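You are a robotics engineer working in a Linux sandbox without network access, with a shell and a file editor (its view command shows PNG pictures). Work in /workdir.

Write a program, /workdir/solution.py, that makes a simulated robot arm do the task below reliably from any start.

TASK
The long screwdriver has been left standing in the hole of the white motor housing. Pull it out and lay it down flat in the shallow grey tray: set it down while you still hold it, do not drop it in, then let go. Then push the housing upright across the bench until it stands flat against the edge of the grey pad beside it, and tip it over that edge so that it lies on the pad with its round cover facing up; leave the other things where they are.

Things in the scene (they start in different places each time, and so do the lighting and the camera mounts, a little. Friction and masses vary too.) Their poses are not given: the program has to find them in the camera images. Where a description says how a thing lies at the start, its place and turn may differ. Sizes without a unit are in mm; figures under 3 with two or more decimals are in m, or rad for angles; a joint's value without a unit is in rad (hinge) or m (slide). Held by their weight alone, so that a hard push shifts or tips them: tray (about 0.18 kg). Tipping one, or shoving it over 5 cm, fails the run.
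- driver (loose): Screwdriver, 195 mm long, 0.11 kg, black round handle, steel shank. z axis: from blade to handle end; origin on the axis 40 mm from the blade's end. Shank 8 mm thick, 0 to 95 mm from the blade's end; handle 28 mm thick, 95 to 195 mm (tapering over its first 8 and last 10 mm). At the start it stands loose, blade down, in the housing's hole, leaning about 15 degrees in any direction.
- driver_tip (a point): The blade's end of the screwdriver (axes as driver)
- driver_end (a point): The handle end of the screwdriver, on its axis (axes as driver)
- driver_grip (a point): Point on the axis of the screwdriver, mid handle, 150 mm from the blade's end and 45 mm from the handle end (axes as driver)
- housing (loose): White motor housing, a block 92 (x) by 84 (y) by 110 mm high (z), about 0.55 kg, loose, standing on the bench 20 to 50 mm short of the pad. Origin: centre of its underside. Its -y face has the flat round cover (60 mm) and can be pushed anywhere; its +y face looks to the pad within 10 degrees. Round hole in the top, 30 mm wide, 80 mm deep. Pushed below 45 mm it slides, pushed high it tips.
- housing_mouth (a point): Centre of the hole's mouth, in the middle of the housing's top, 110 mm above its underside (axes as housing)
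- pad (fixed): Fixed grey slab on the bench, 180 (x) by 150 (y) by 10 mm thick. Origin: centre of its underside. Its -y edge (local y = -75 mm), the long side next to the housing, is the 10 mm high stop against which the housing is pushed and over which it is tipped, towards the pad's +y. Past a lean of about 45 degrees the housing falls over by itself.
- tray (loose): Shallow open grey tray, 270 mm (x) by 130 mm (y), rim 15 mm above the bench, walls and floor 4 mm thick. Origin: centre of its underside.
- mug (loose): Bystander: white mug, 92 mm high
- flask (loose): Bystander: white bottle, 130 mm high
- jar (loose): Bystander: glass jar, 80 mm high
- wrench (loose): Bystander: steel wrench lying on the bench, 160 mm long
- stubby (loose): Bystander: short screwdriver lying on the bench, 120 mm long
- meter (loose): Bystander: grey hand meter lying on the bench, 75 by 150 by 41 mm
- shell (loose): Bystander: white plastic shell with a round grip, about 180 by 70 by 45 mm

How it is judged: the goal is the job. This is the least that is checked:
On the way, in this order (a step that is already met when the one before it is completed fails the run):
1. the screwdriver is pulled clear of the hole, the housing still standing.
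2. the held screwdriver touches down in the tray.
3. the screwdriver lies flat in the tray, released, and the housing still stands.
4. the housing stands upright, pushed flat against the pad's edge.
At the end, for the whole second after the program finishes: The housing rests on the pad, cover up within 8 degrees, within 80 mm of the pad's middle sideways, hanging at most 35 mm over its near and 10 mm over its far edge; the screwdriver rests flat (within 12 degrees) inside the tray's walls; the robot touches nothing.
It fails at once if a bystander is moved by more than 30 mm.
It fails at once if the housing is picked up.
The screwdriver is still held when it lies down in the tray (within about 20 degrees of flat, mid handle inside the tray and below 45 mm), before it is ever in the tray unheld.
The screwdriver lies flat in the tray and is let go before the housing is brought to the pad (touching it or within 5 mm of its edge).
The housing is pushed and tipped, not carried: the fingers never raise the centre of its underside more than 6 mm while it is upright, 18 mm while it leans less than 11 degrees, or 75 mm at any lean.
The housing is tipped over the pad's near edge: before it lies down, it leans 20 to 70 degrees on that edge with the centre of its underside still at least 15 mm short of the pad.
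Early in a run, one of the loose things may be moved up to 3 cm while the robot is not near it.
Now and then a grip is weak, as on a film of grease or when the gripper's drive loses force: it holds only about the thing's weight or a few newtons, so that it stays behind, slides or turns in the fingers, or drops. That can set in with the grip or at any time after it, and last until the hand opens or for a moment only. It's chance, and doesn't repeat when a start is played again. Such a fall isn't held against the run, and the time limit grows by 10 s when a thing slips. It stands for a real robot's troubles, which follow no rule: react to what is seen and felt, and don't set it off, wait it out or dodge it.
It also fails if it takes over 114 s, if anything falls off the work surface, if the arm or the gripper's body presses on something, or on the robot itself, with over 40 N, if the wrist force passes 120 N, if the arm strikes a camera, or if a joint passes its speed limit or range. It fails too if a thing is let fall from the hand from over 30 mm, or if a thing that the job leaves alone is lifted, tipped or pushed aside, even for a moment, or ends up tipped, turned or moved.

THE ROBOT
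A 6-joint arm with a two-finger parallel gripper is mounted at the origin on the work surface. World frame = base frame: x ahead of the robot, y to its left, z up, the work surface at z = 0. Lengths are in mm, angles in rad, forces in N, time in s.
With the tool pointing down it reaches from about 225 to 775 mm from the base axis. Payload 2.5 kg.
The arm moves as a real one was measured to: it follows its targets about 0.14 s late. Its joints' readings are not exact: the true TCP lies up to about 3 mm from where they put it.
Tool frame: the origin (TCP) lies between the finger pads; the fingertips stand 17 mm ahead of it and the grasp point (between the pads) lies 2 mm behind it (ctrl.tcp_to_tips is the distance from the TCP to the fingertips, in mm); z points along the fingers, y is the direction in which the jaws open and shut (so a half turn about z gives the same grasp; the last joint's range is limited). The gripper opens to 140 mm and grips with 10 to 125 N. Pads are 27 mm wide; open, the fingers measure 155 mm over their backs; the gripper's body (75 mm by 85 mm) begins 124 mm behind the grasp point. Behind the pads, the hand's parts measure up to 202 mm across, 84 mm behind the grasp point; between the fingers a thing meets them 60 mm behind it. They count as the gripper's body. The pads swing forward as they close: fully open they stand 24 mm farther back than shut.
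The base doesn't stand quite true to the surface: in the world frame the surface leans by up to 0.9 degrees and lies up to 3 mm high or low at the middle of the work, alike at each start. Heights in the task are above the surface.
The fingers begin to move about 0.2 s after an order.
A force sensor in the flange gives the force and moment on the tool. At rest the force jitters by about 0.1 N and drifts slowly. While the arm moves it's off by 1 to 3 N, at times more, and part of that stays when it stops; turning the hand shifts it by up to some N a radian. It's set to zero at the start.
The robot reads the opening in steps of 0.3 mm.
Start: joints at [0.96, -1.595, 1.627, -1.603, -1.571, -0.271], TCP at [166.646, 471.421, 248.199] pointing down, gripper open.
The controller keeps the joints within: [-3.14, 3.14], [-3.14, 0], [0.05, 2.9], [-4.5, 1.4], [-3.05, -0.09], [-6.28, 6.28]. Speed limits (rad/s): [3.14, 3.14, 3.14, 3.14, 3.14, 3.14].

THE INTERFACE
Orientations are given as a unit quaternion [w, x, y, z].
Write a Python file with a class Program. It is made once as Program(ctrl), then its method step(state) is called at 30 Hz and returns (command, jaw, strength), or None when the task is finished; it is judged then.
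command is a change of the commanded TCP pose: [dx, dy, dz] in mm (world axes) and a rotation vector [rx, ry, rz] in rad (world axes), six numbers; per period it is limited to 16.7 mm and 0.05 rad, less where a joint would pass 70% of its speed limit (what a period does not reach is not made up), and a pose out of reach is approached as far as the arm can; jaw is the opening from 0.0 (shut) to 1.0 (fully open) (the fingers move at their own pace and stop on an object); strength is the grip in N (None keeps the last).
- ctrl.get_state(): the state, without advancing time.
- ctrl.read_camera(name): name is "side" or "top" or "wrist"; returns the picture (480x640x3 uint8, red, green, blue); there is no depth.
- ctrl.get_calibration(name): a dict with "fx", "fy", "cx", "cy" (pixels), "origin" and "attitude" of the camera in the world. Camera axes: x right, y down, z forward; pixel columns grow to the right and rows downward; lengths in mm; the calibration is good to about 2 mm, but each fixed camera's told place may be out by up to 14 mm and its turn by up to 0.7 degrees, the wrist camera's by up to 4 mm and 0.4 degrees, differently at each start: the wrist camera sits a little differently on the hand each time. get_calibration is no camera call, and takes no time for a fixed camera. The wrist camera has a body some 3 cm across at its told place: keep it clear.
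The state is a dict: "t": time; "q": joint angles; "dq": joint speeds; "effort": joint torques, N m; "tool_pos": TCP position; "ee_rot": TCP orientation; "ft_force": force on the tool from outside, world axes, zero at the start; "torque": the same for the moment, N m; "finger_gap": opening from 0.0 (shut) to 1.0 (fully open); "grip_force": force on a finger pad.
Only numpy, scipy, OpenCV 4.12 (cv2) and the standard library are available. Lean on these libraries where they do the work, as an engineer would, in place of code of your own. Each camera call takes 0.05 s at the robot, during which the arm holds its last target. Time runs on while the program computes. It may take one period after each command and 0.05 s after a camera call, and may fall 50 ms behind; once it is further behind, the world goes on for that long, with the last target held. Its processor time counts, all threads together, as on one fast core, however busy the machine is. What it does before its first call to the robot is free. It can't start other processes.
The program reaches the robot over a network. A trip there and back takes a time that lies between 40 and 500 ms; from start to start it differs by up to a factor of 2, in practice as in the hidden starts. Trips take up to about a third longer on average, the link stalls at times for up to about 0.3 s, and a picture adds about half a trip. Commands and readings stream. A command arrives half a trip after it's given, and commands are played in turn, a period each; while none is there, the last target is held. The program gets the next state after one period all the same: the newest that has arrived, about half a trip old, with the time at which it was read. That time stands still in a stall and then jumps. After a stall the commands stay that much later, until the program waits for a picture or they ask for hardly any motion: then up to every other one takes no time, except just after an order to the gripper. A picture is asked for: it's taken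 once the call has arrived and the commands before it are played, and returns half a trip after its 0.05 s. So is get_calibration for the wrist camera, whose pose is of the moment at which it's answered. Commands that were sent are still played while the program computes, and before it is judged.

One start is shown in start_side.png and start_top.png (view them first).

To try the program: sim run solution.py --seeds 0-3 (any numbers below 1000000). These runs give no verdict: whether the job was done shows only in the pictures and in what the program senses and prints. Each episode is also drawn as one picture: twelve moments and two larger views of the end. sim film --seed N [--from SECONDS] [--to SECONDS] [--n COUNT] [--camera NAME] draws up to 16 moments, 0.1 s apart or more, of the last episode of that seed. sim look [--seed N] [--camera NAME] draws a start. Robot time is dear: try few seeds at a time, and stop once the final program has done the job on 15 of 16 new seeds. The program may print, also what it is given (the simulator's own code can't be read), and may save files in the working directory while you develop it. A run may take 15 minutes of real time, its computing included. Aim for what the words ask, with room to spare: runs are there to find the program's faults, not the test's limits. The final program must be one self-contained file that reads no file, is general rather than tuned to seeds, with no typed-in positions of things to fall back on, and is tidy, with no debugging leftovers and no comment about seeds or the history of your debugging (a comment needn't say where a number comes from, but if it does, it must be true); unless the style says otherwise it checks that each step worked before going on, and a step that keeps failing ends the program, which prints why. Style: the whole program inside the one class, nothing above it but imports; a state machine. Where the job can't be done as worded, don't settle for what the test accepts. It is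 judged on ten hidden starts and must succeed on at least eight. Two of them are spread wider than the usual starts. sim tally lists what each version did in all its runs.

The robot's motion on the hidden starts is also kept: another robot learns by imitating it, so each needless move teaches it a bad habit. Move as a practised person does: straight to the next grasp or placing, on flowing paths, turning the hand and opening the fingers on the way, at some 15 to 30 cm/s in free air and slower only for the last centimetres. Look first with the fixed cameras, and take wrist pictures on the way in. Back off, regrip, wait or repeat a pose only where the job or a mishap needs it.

View /workdir/start_side.png

View /workdir/start_top.png

```bash
cd /workdir; ls -la; sim --help; sim run --help; sim look --help; sim film --help; nproc; python3 -V
```

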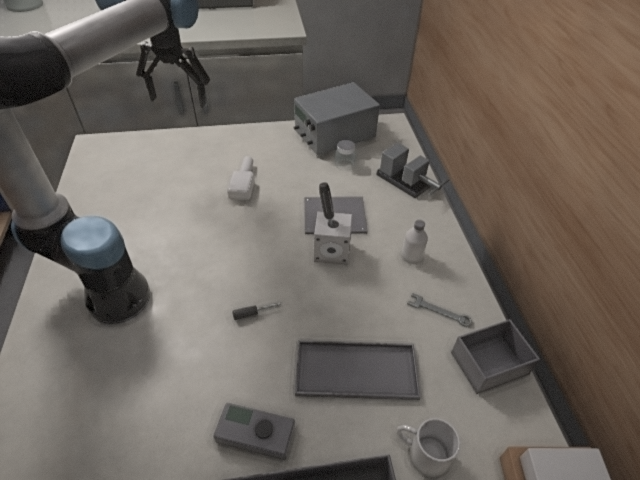

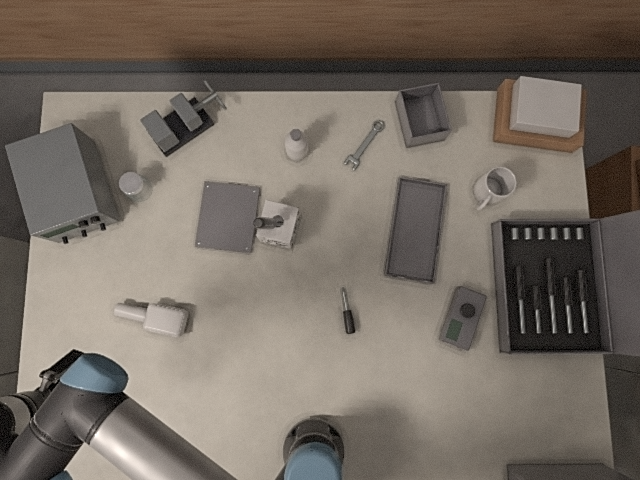

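```text
total 820
drwxr-xr-x  3 agent agent   4096 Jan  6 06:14 .
drwxr-xr-x 23 root  root    4096 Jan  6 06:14 ..
drwxr-xr-x  2 agent agent   4096 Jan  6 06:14 pics
-rw-r--r--  1 agent agent 375771 Jan  1  1970 start_side.png
-rw-r--r--  1 agent agent 447105 Jan  1  1970 start_top.png
usage: sim [-h] {run,look,film,tally} ...

positional arguments:
  {run,look,film,tally}

options:
  -h, --help            show this help message and exit
usage: sim run [-h] [--seeds SEEDS] [--film] program

positional arguments:
  program

options:
  -h, --help     show this help message and exit
  --seeds SEEDS
  --film
usage: sim look [-h] [--seed SEED] [--camera CAMERA]

options:
  -h, --help       show this help message and exit
  --seed SEED
  --camera CAMERA
usage: sim film [-h] [--seed SEED] [--from START] [--to STOP] [--n N]
                [--camera CAMERA]

options:
  -h, --help       show this help message and exit
  --seed SEED
  --from START
  --to STOP
  --n N
  --camera CAMERA
4
Python 3.13.15
```

```bash
cd /workdir; for s in 0 1 2; do sim look --seed $s; done; sim look --seed 0 --camera wrist; ls -la pics; sim tally; python3 -c "import cv2,scipy,numpy;print(cv2.__version__,scipy.__version__,numpy.__version__)"; pip list 2>/dev/null
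```

```text
picture: /workdir/pics/look_1.png
picture: /workdir/pics/look_2.png
picture: /workdir/pics/look_3.png
picture: /workdir/pics/look_4.png
total 1452
drwxr-xr-x 2 agent agent   4096 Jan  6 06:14 .
drwxr-xr-x 3 agent agent   4096 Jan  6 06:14 ..
-rw-r--r-- 1 agent agent 375977 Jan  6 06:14 look_1.png
-rw-r--r-- 1 agent agent 372268 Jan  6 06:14 look_2.png
-rw-r--r-- 1 agent agent 375567 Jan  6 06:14 look_3.png
-rw-r--r-- 1 agent agent 349966 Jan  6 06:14 look_4.png
no runs yet
4.12.0 1.16.1 2.3.5
```

View /workdir/pics/look_1.png

View /workdir/pics/look_2.png

View /workdir/pics/look_4.png

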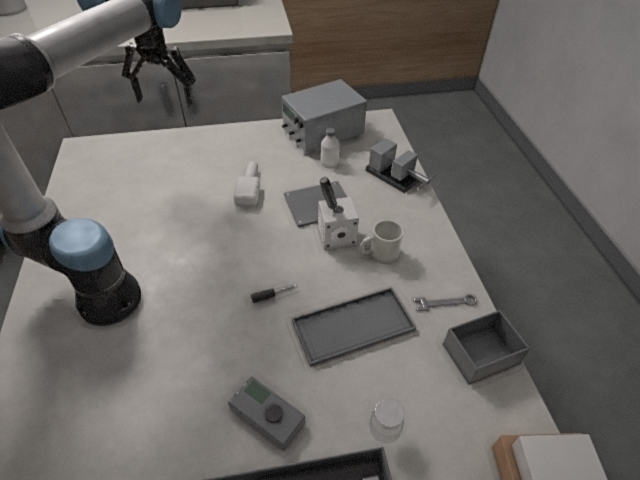

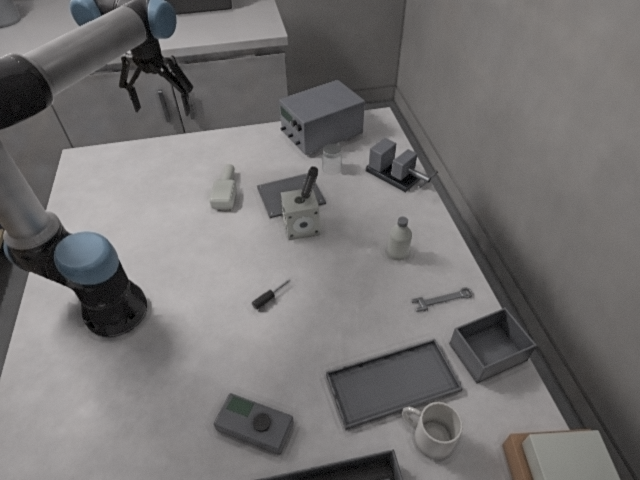

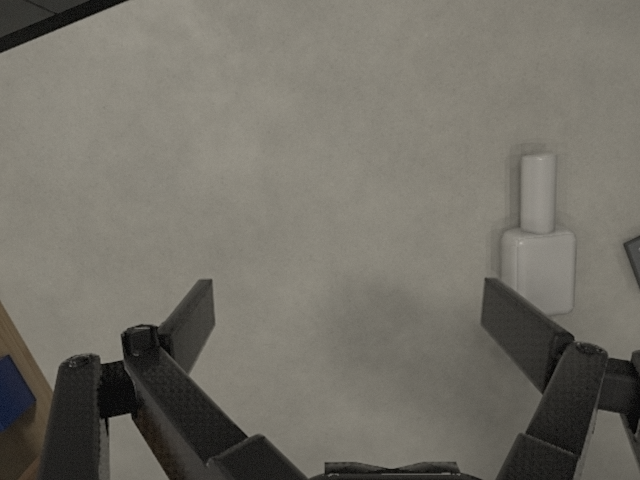

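```bash
cd /workdir; mkdir -p data; cat > probe.py <<'E'
import numpy as np, pickle, time, os
class Program:
    def __init__(s, ctrl):
        s.c=ctrl
        d={}
        d['state']=ctrl.get_state()
        for n in ('top','side','wrist'):
            d[n]=ctrl.read_camera(n); print(n, ctrl.get_state()['t'])
            d[n+'_cal']=ctrl.get_calibration(n); print(ctrl.get_state()['t'])
        k=len([f for f in os.listdir('data') if f.startswith('s')])
        pickle.dump(d,open('data/s%d_%d.pkl'%(time.time_ns()//1000000%10**9,os.getpid()),'wb'))
        print({k:v for k,v in d.items() if k not in('top','side','wrist')}, ctrl.tcp_to_tips, [a for a in dir(ctrl) if a[0]!='_'])
    def step(s,st): return None
E
time sim run probe.py --seeds 0-1; ls data; sim tally
```

```text
seed 0: ran (3.24 s)
  peaks (forces smoothed over 0.04 s; joint_speed as a share of its limit): {'wrist_N': 0.02, 'joint_speed': 0.0}
  printed:
    top 0.3667
    0.3667
    side 0.9333
    0.9333
    wrist 1.425
    1.7833
    {'state': {'t': 0.0, 'q': array([ 0.9597  , -1.5945  ,  1.627212, -1.6035  , -1.5708  , -0.271308]), 'dq': array([ 0.00043561, -0.00061349, -0.00271066,  0.00058592, -0.0023596 ,
            0.000392  ]), 'effort': array([ 3.92916027e-01, -2.31159871e+01, -2.36889048e+01, -2.63114929e+00,
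            1.83035038e-02,  2.56945505e-03]), 'tool_pos': array([166.64360763, 471.41742893, 248.19295962]), 'ee_rot': array([ 3.13377701e-06,  8.16482556e-01,  5.77370103e-01, -3.29945888e-06]), 'ft_force': array([0., 0., 0.]), 'torque': array([-8.14615141e-05, -1.14618953e-03,  6.93341966e-04]), 'grip_force': 0.0, 'finger_gap': 1.0006714285714284}, 'top_cal': {'fx': 480.69358483804666, 'fy': 480.69358483804666, 'cx': 314.62608707968116, 'cy': 233.62433794287887, 'origin': array([ 331.20704382,  -13.07787808, 1270.98685631]), 'attitude': array([ 0.06156787, -0.69979297,  0.70901065, -0.06166924])}, 'side_cal': {'fx': 470.70410392406785, 'fy': 470.70410392406785, 'cx': 319.6169110888023, 'cy': 238.8039309040505, 'origin': array([ 375.64236463, -778.3795041 ,  966.21948673]), 'attitude': array([-0.36776423,  0.92572706, -0.07943826,  0.03832029])}, 'wrist_cal': {'fx': 406.5898469439978, 'fy': 406.5898469439978, 'cx': 316.07676837269065, 'cy': 238.19365573207392, 'origin': array([179.73499685, 554.19008624, 455.00815885]), 'attitude': array([ 0.12059969,  0.97824456, -0.1674925 , -0.02096568])}} 17.0 ['IKError', 'get_calibration', 'get_state', 'read_camera', 'tcp_to_tips']
seed 1: ran (2.48 s)
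  peaks (forces smoothed over 0.04 s; joint_speed as a share of its limit): {'wrist_N': 0.02, 'joint_speed': 0.0}
  printed:
    top 0.25
    0.25
    side 0.5333
    0.5333
    wrist 0.8417
    1.0833
    {'state': {'t': 0.0, 'q': array([ 0.9597  , -1.5945  ,  1.6272  , -1.6035  , -1.5708  , -0.271296]), 'dq': array([-5.43722978e-04,  7.68682666e-05, -2.50178478e-03,  1.11638701e-03,
            3.65570198e-04,  1.62768490e-03]), 'effort': array([ 3.94338052e-01, -2.31245861e+01, -2.36856593e+01, -2.63017545e+00,
            2.55498243e-02,  6.05302624e-03]), 'tool_pos': array([166.64594643, 471.42076744, 248.1988611 ]), 'ee_rot': array([1.10912326e-06, 8.16486020e-01, 5.77365204e-01, 2.34863013e-06]), 'ft_force': array([0., 0., 0.]), 'torque': array([0.01328499, 0.00885615, 0.00500593]), 'grip_force': 0.0, 'finger_gap': 1.0006714285714284}, 'top_cal': {'fx': 480.69358483804666, 'fy': 480.69358483804666, 'cx': 314.62608707968116, 'cy': 233.62433794287887, 'origin': array([3.03606105e+02, 4.85786395e-01, 1.28534132e+03]), 'attitude': array([ 0.06836423, -0.69683943,  0.71131633, -0.0614021 ])}, 'side_cal': {'fx': 470.70410392406785, 'fy': 470.70410392406785, 'cx': 319.6169110888023, 'cy': 238.8039309040505, 'origin': array([ 375.21966408, -764.91265998,  981.62154894]), 'attitude': array([-0.36128722,  0.92681991, -0.0968709 ,  0.033052  ])}, 'wrist_cal': {'fx': 406.5898469439978, 'fy': 406.5898469439978, 'cx': 316.07676837269065, 'cy': 238.19365573207392, 'origin': array([179.73468374, 554.19019433, 455.0074208 ]), 'attitude': array([ 0.12059971,  0.97824455, -0.16749254, -0.02096559])}} 17.0 ['IKError', 'get_calibration', 'get_state', 'read_camera', 'tcp_to_tips']
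2 run
s216105667_1089.pkl
s216106471_1088.pkl
version 1, probe.py: 2 runs, on seeds 0-1; peak wrist force 0 N, highest fall 0 mm, largest shift of a thing to be left alone 0 mm
The program as it stands hasn't run.

real	0m6.545s
user	0m0.037s
sys	0m0.030s
```

```bash
cd /workdir; rm data/*; cat > probe.py <<'E'
import numpy as np, pickle, time, os
class Program:
    def __init__(s, ctrl):
        d={}
        for n in ('top','side'):
            d[n]=ctrl.read_camera(n)
            d[n+'_cal']=ctrl.get_calibration(n)
        f='data/s%d_%d.pkl'%(time.time_ns()//1000000%10**9,os.getpid())
        pickle.dump(d,open(f,'wb'))
        print('FILE',f,ctrl.get_state()['t'])
    def step(s,st): return None
E
sim run probe.py --seeds 0-23 > o.txt; python3 - <<'E'
import re,os,pickle,cv2,numpy as np
t=open('o.txt').read()
for s,f,tt in re.findall(r'seed (\d+):.*?FILE (\S+) (\S+)',t,re.S):
    os.rename(f,f'data/start{s}.pkl'); print(s,tt,end='; ')
for cam in('top','side'):
  for b in range(2):
    ims=[pickle.load(open(f'data/start{s}.pkl','rb'))[cam][:,:,::-1] for s in range(b*12,b*12+12)]
    ims=[i[60:400,60:560] if cam=='top' else i[100:460,100:600] for i in ims]
    cv2.imwrite(f'pics/m_{cam}{b}.png',np.vstack([np.hstack(ims[i*4:i*4+4]) for i in range(3)]))
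E
```

View /workdir/pics/m_top0.png

View /workdir/pics/m_top1.png

View /workdir/pics/m_side0.png

```text
0 0.9333; 1 0.5333; 2 0.8167; 3 0.6083; 4 0.9167; 5 0.9167; 6 0.65; 7 0.7583; 8 0.9667; 9 0.875; 10 0.6083; 11 0.7667; 12 0.9583; 13 0.6833; 14 0.7417; 15 0.9667; 16 0.9333; 17 0.8083; 18 0.8917; 19 0.625; 20 0.7083; 21 0.6167; 22 0.6417; 23 0.85;
```

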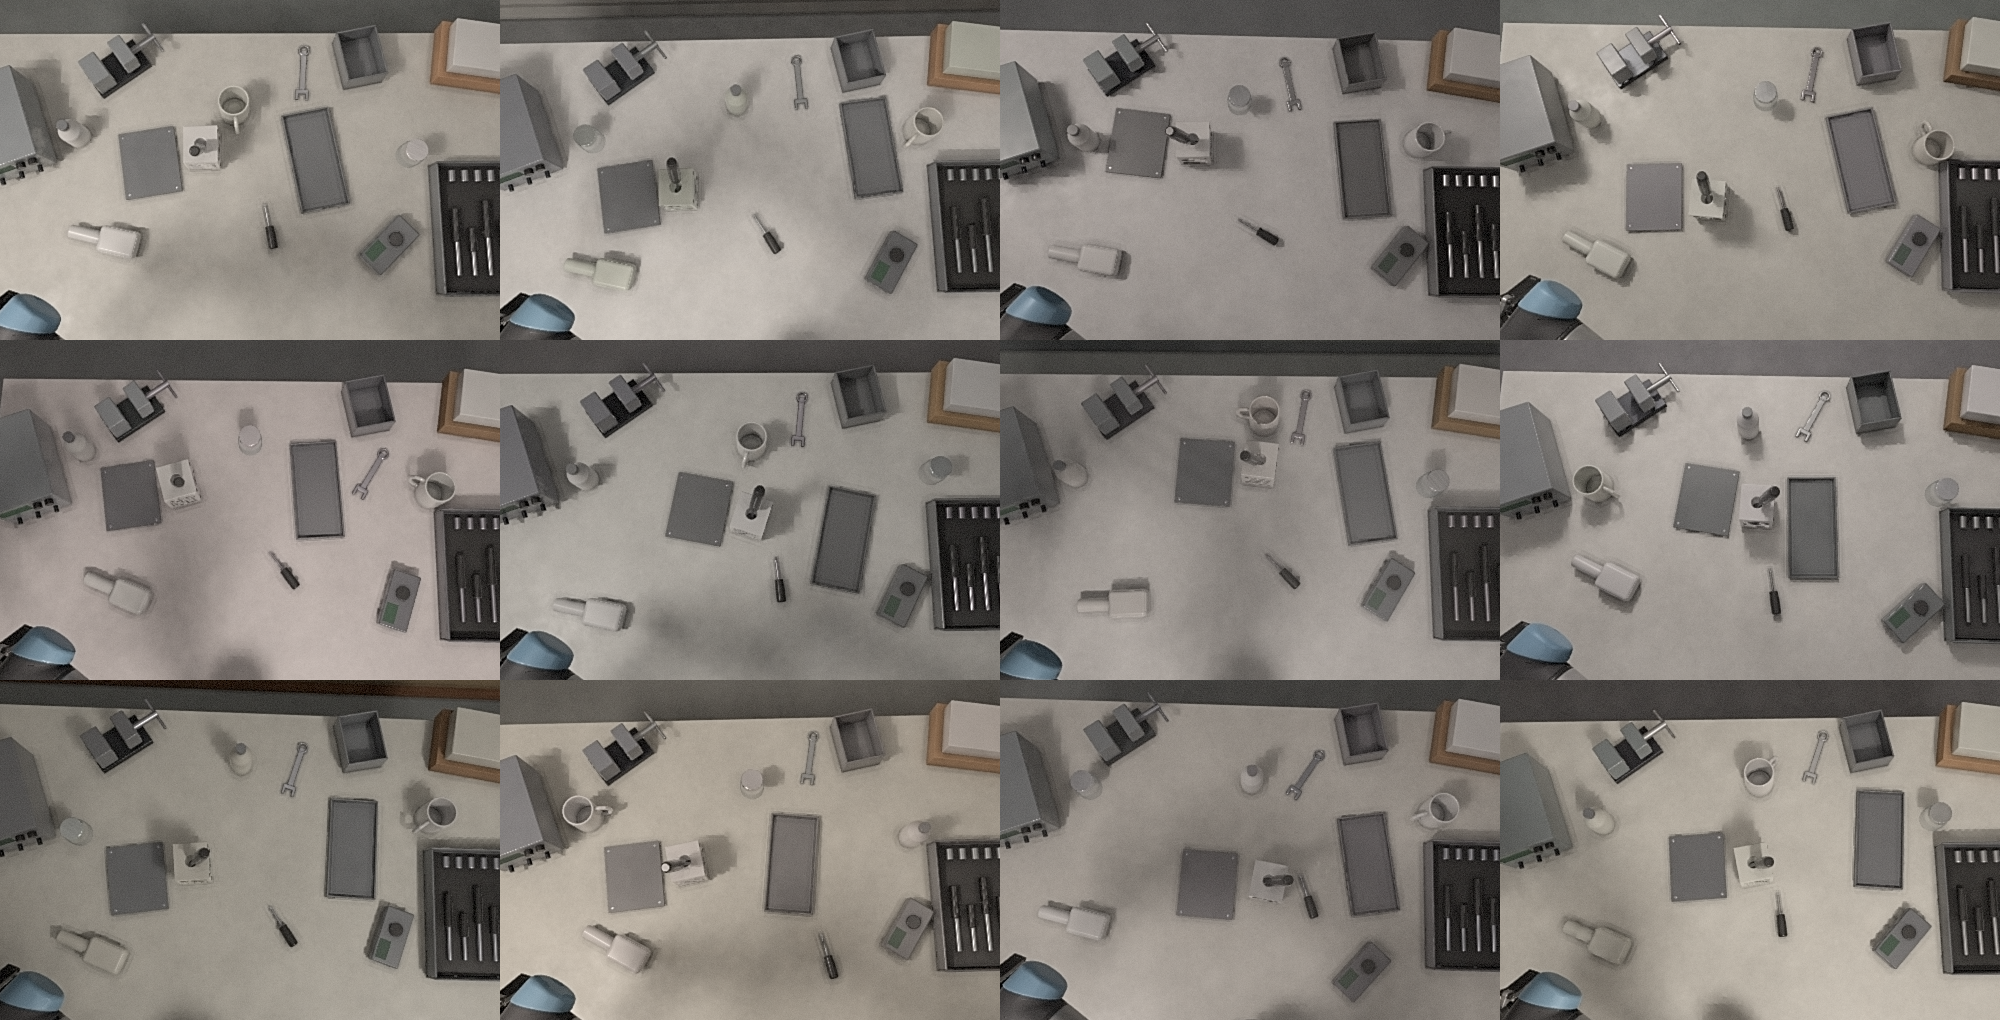

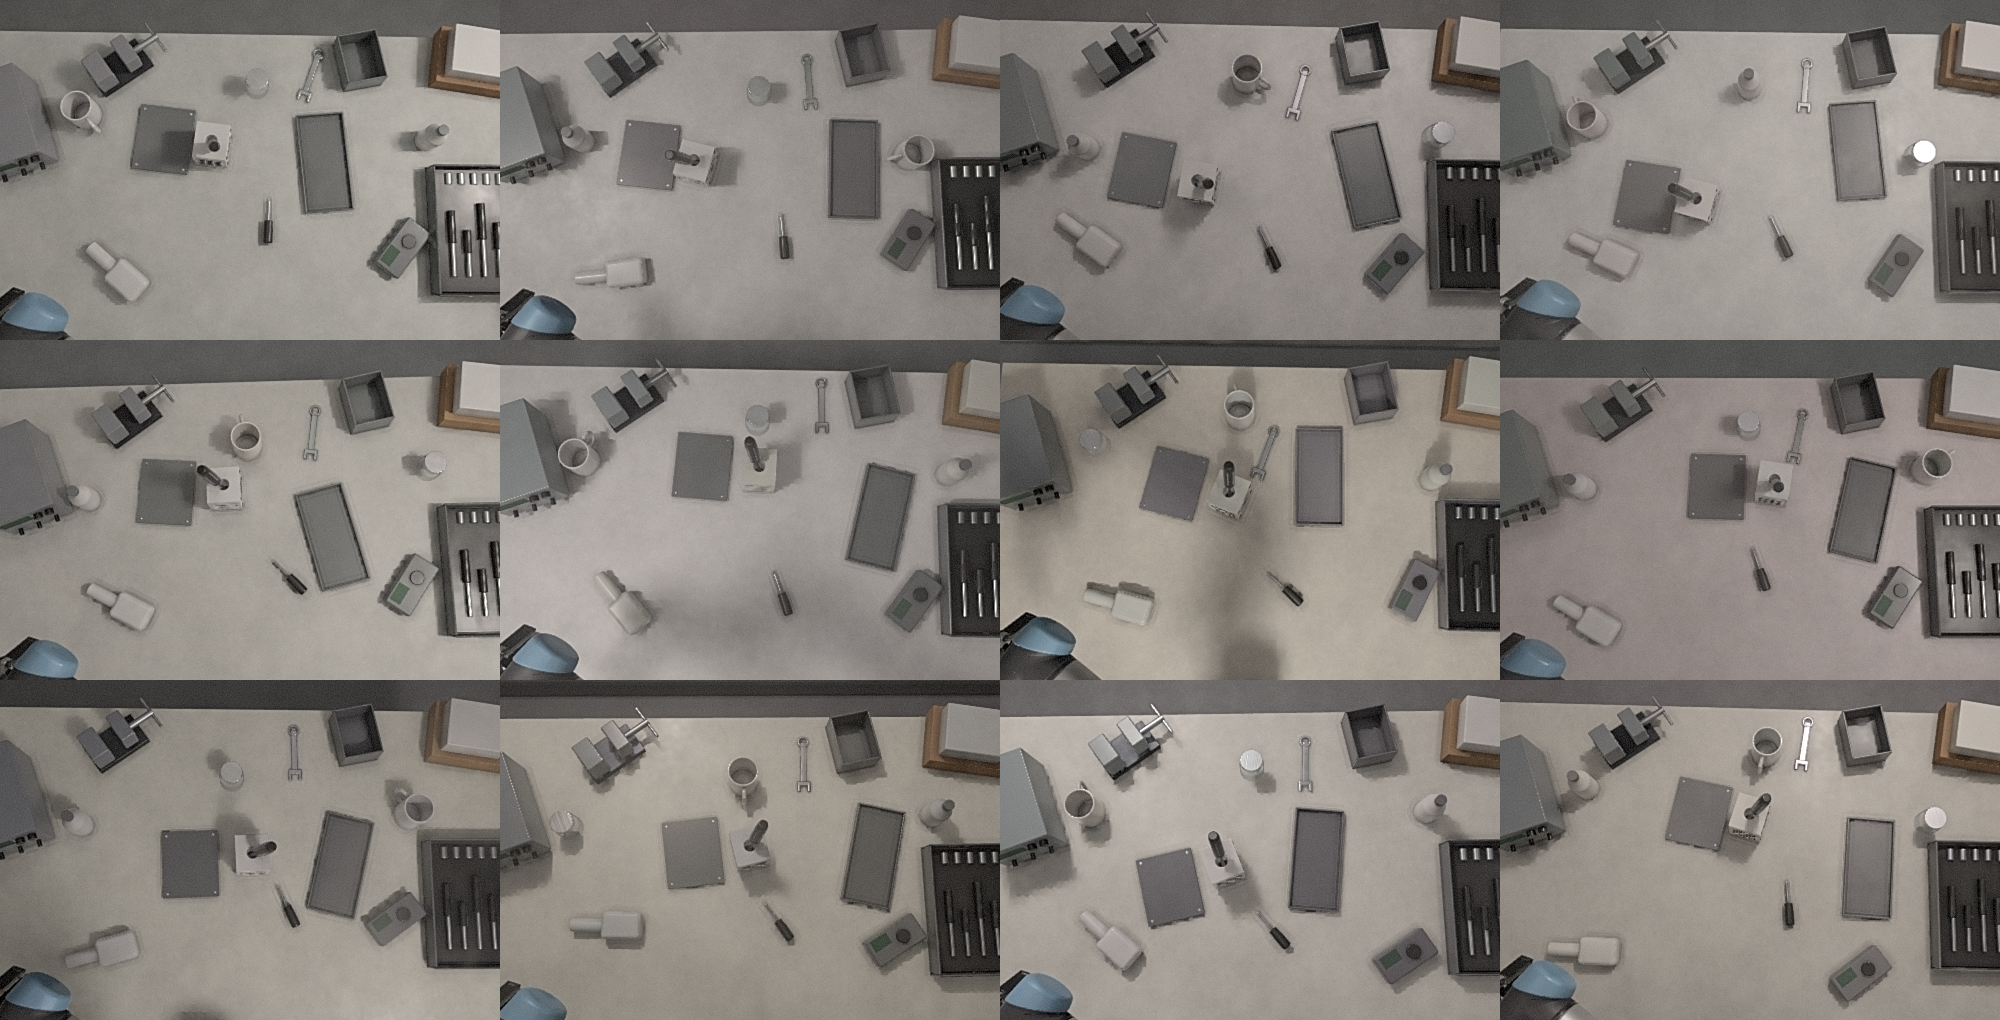

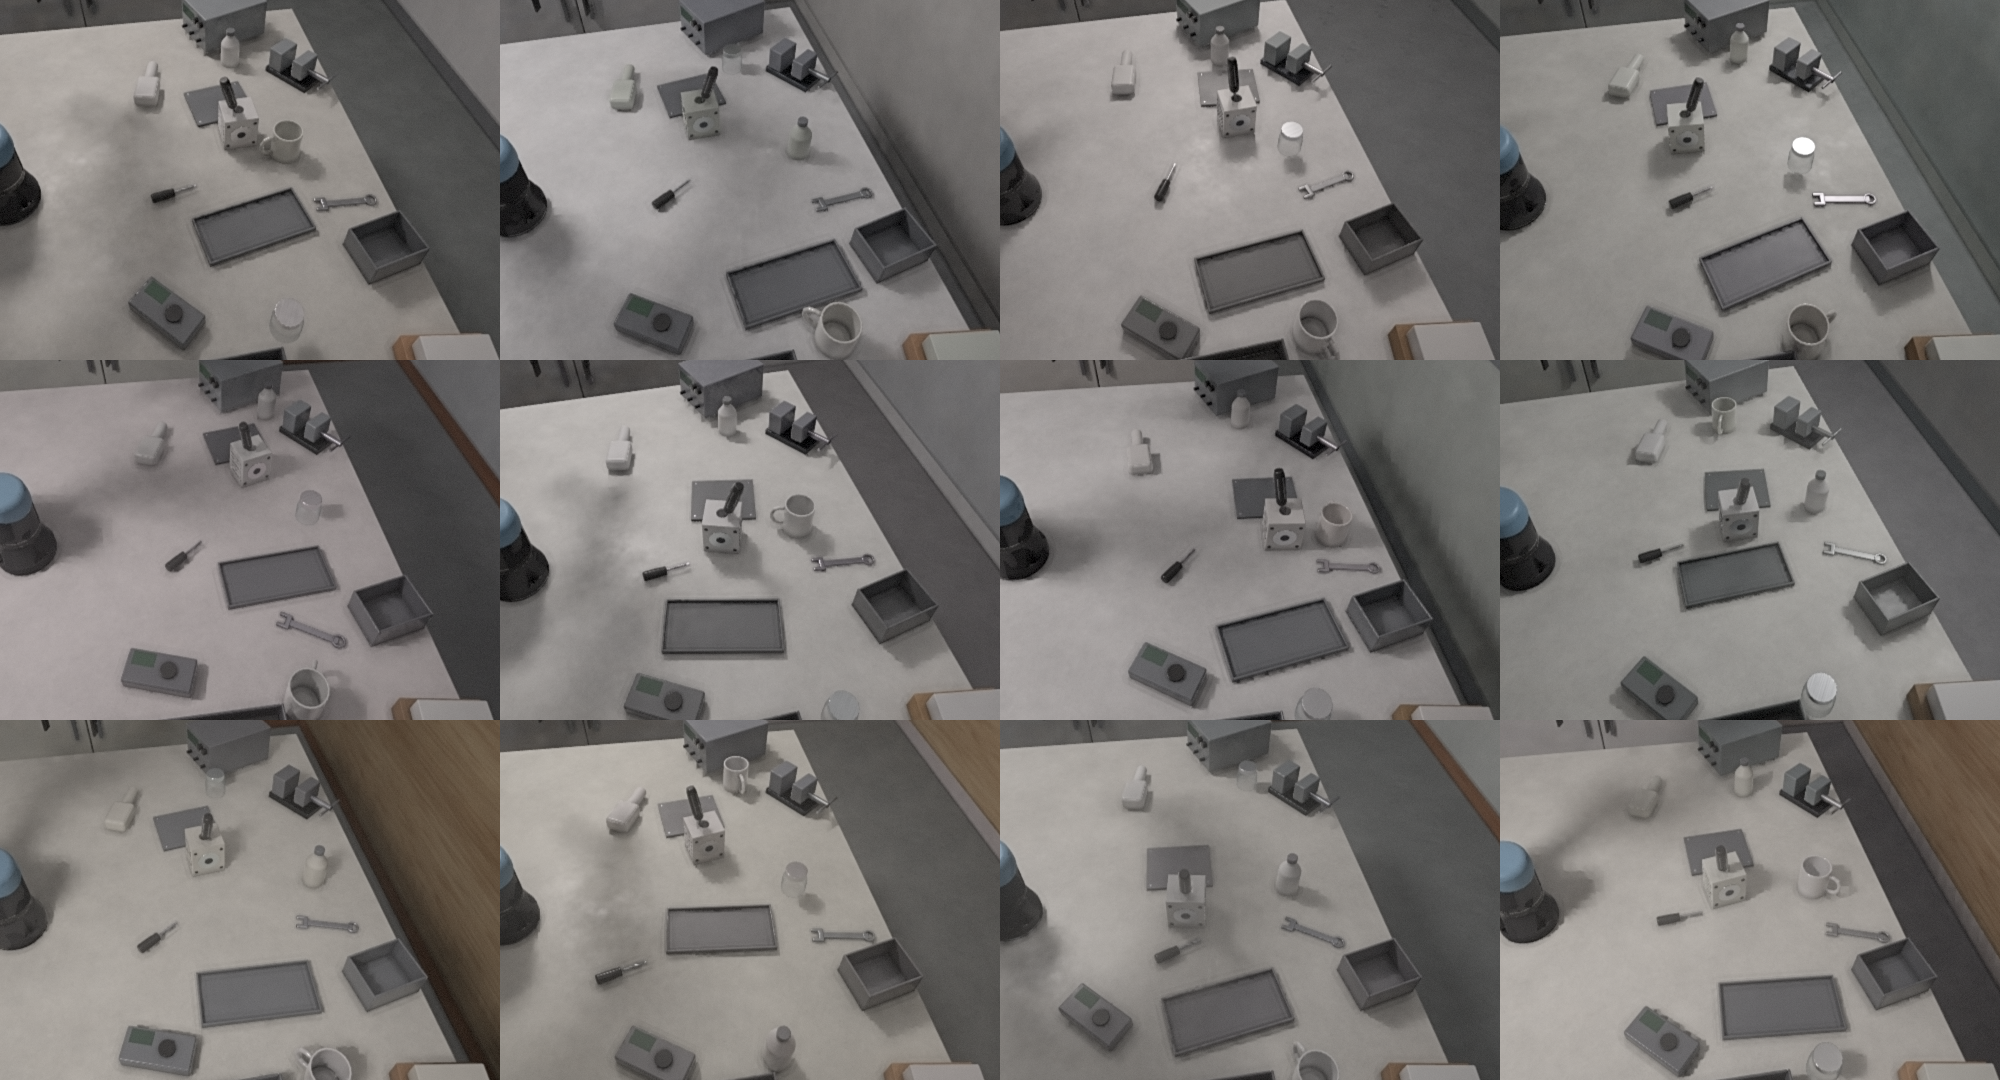

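```bash
cd /workdir; cat > z.py <<'E'
import pickle,cv2,numpy as np
rows=[]
for s,(a,b),(c,d) in [(0,(245,210),(335,215)),(7,(305,230),(340,245)),(4,(220,210),(350,195)),(10,(320,255),(285,270))]:
    D=pickle.load(open(f'data/start{s}.pkl','rb'))
    r=[cv2.resize(D['top'][b-55:b+55,a-75:a+75,::-1],None,fx=4.5,fy=4.5,interpolation=cv2.INTER_CUBIC),cv2.resize(D['side'][d-55:d+55,c-55:c+55,::-1],None,fx=4.5,fy=4.5,interpolation=cv2.INTER_CUBIC)]
    rows.append(np.hstack(r))
cv2.imwrite('pics/z.png',np.vstack([np.hstack(rows[:2]),np.hstack(rows[2:])]))
E
python3 z.py
```

View /workdir/pics/z.png

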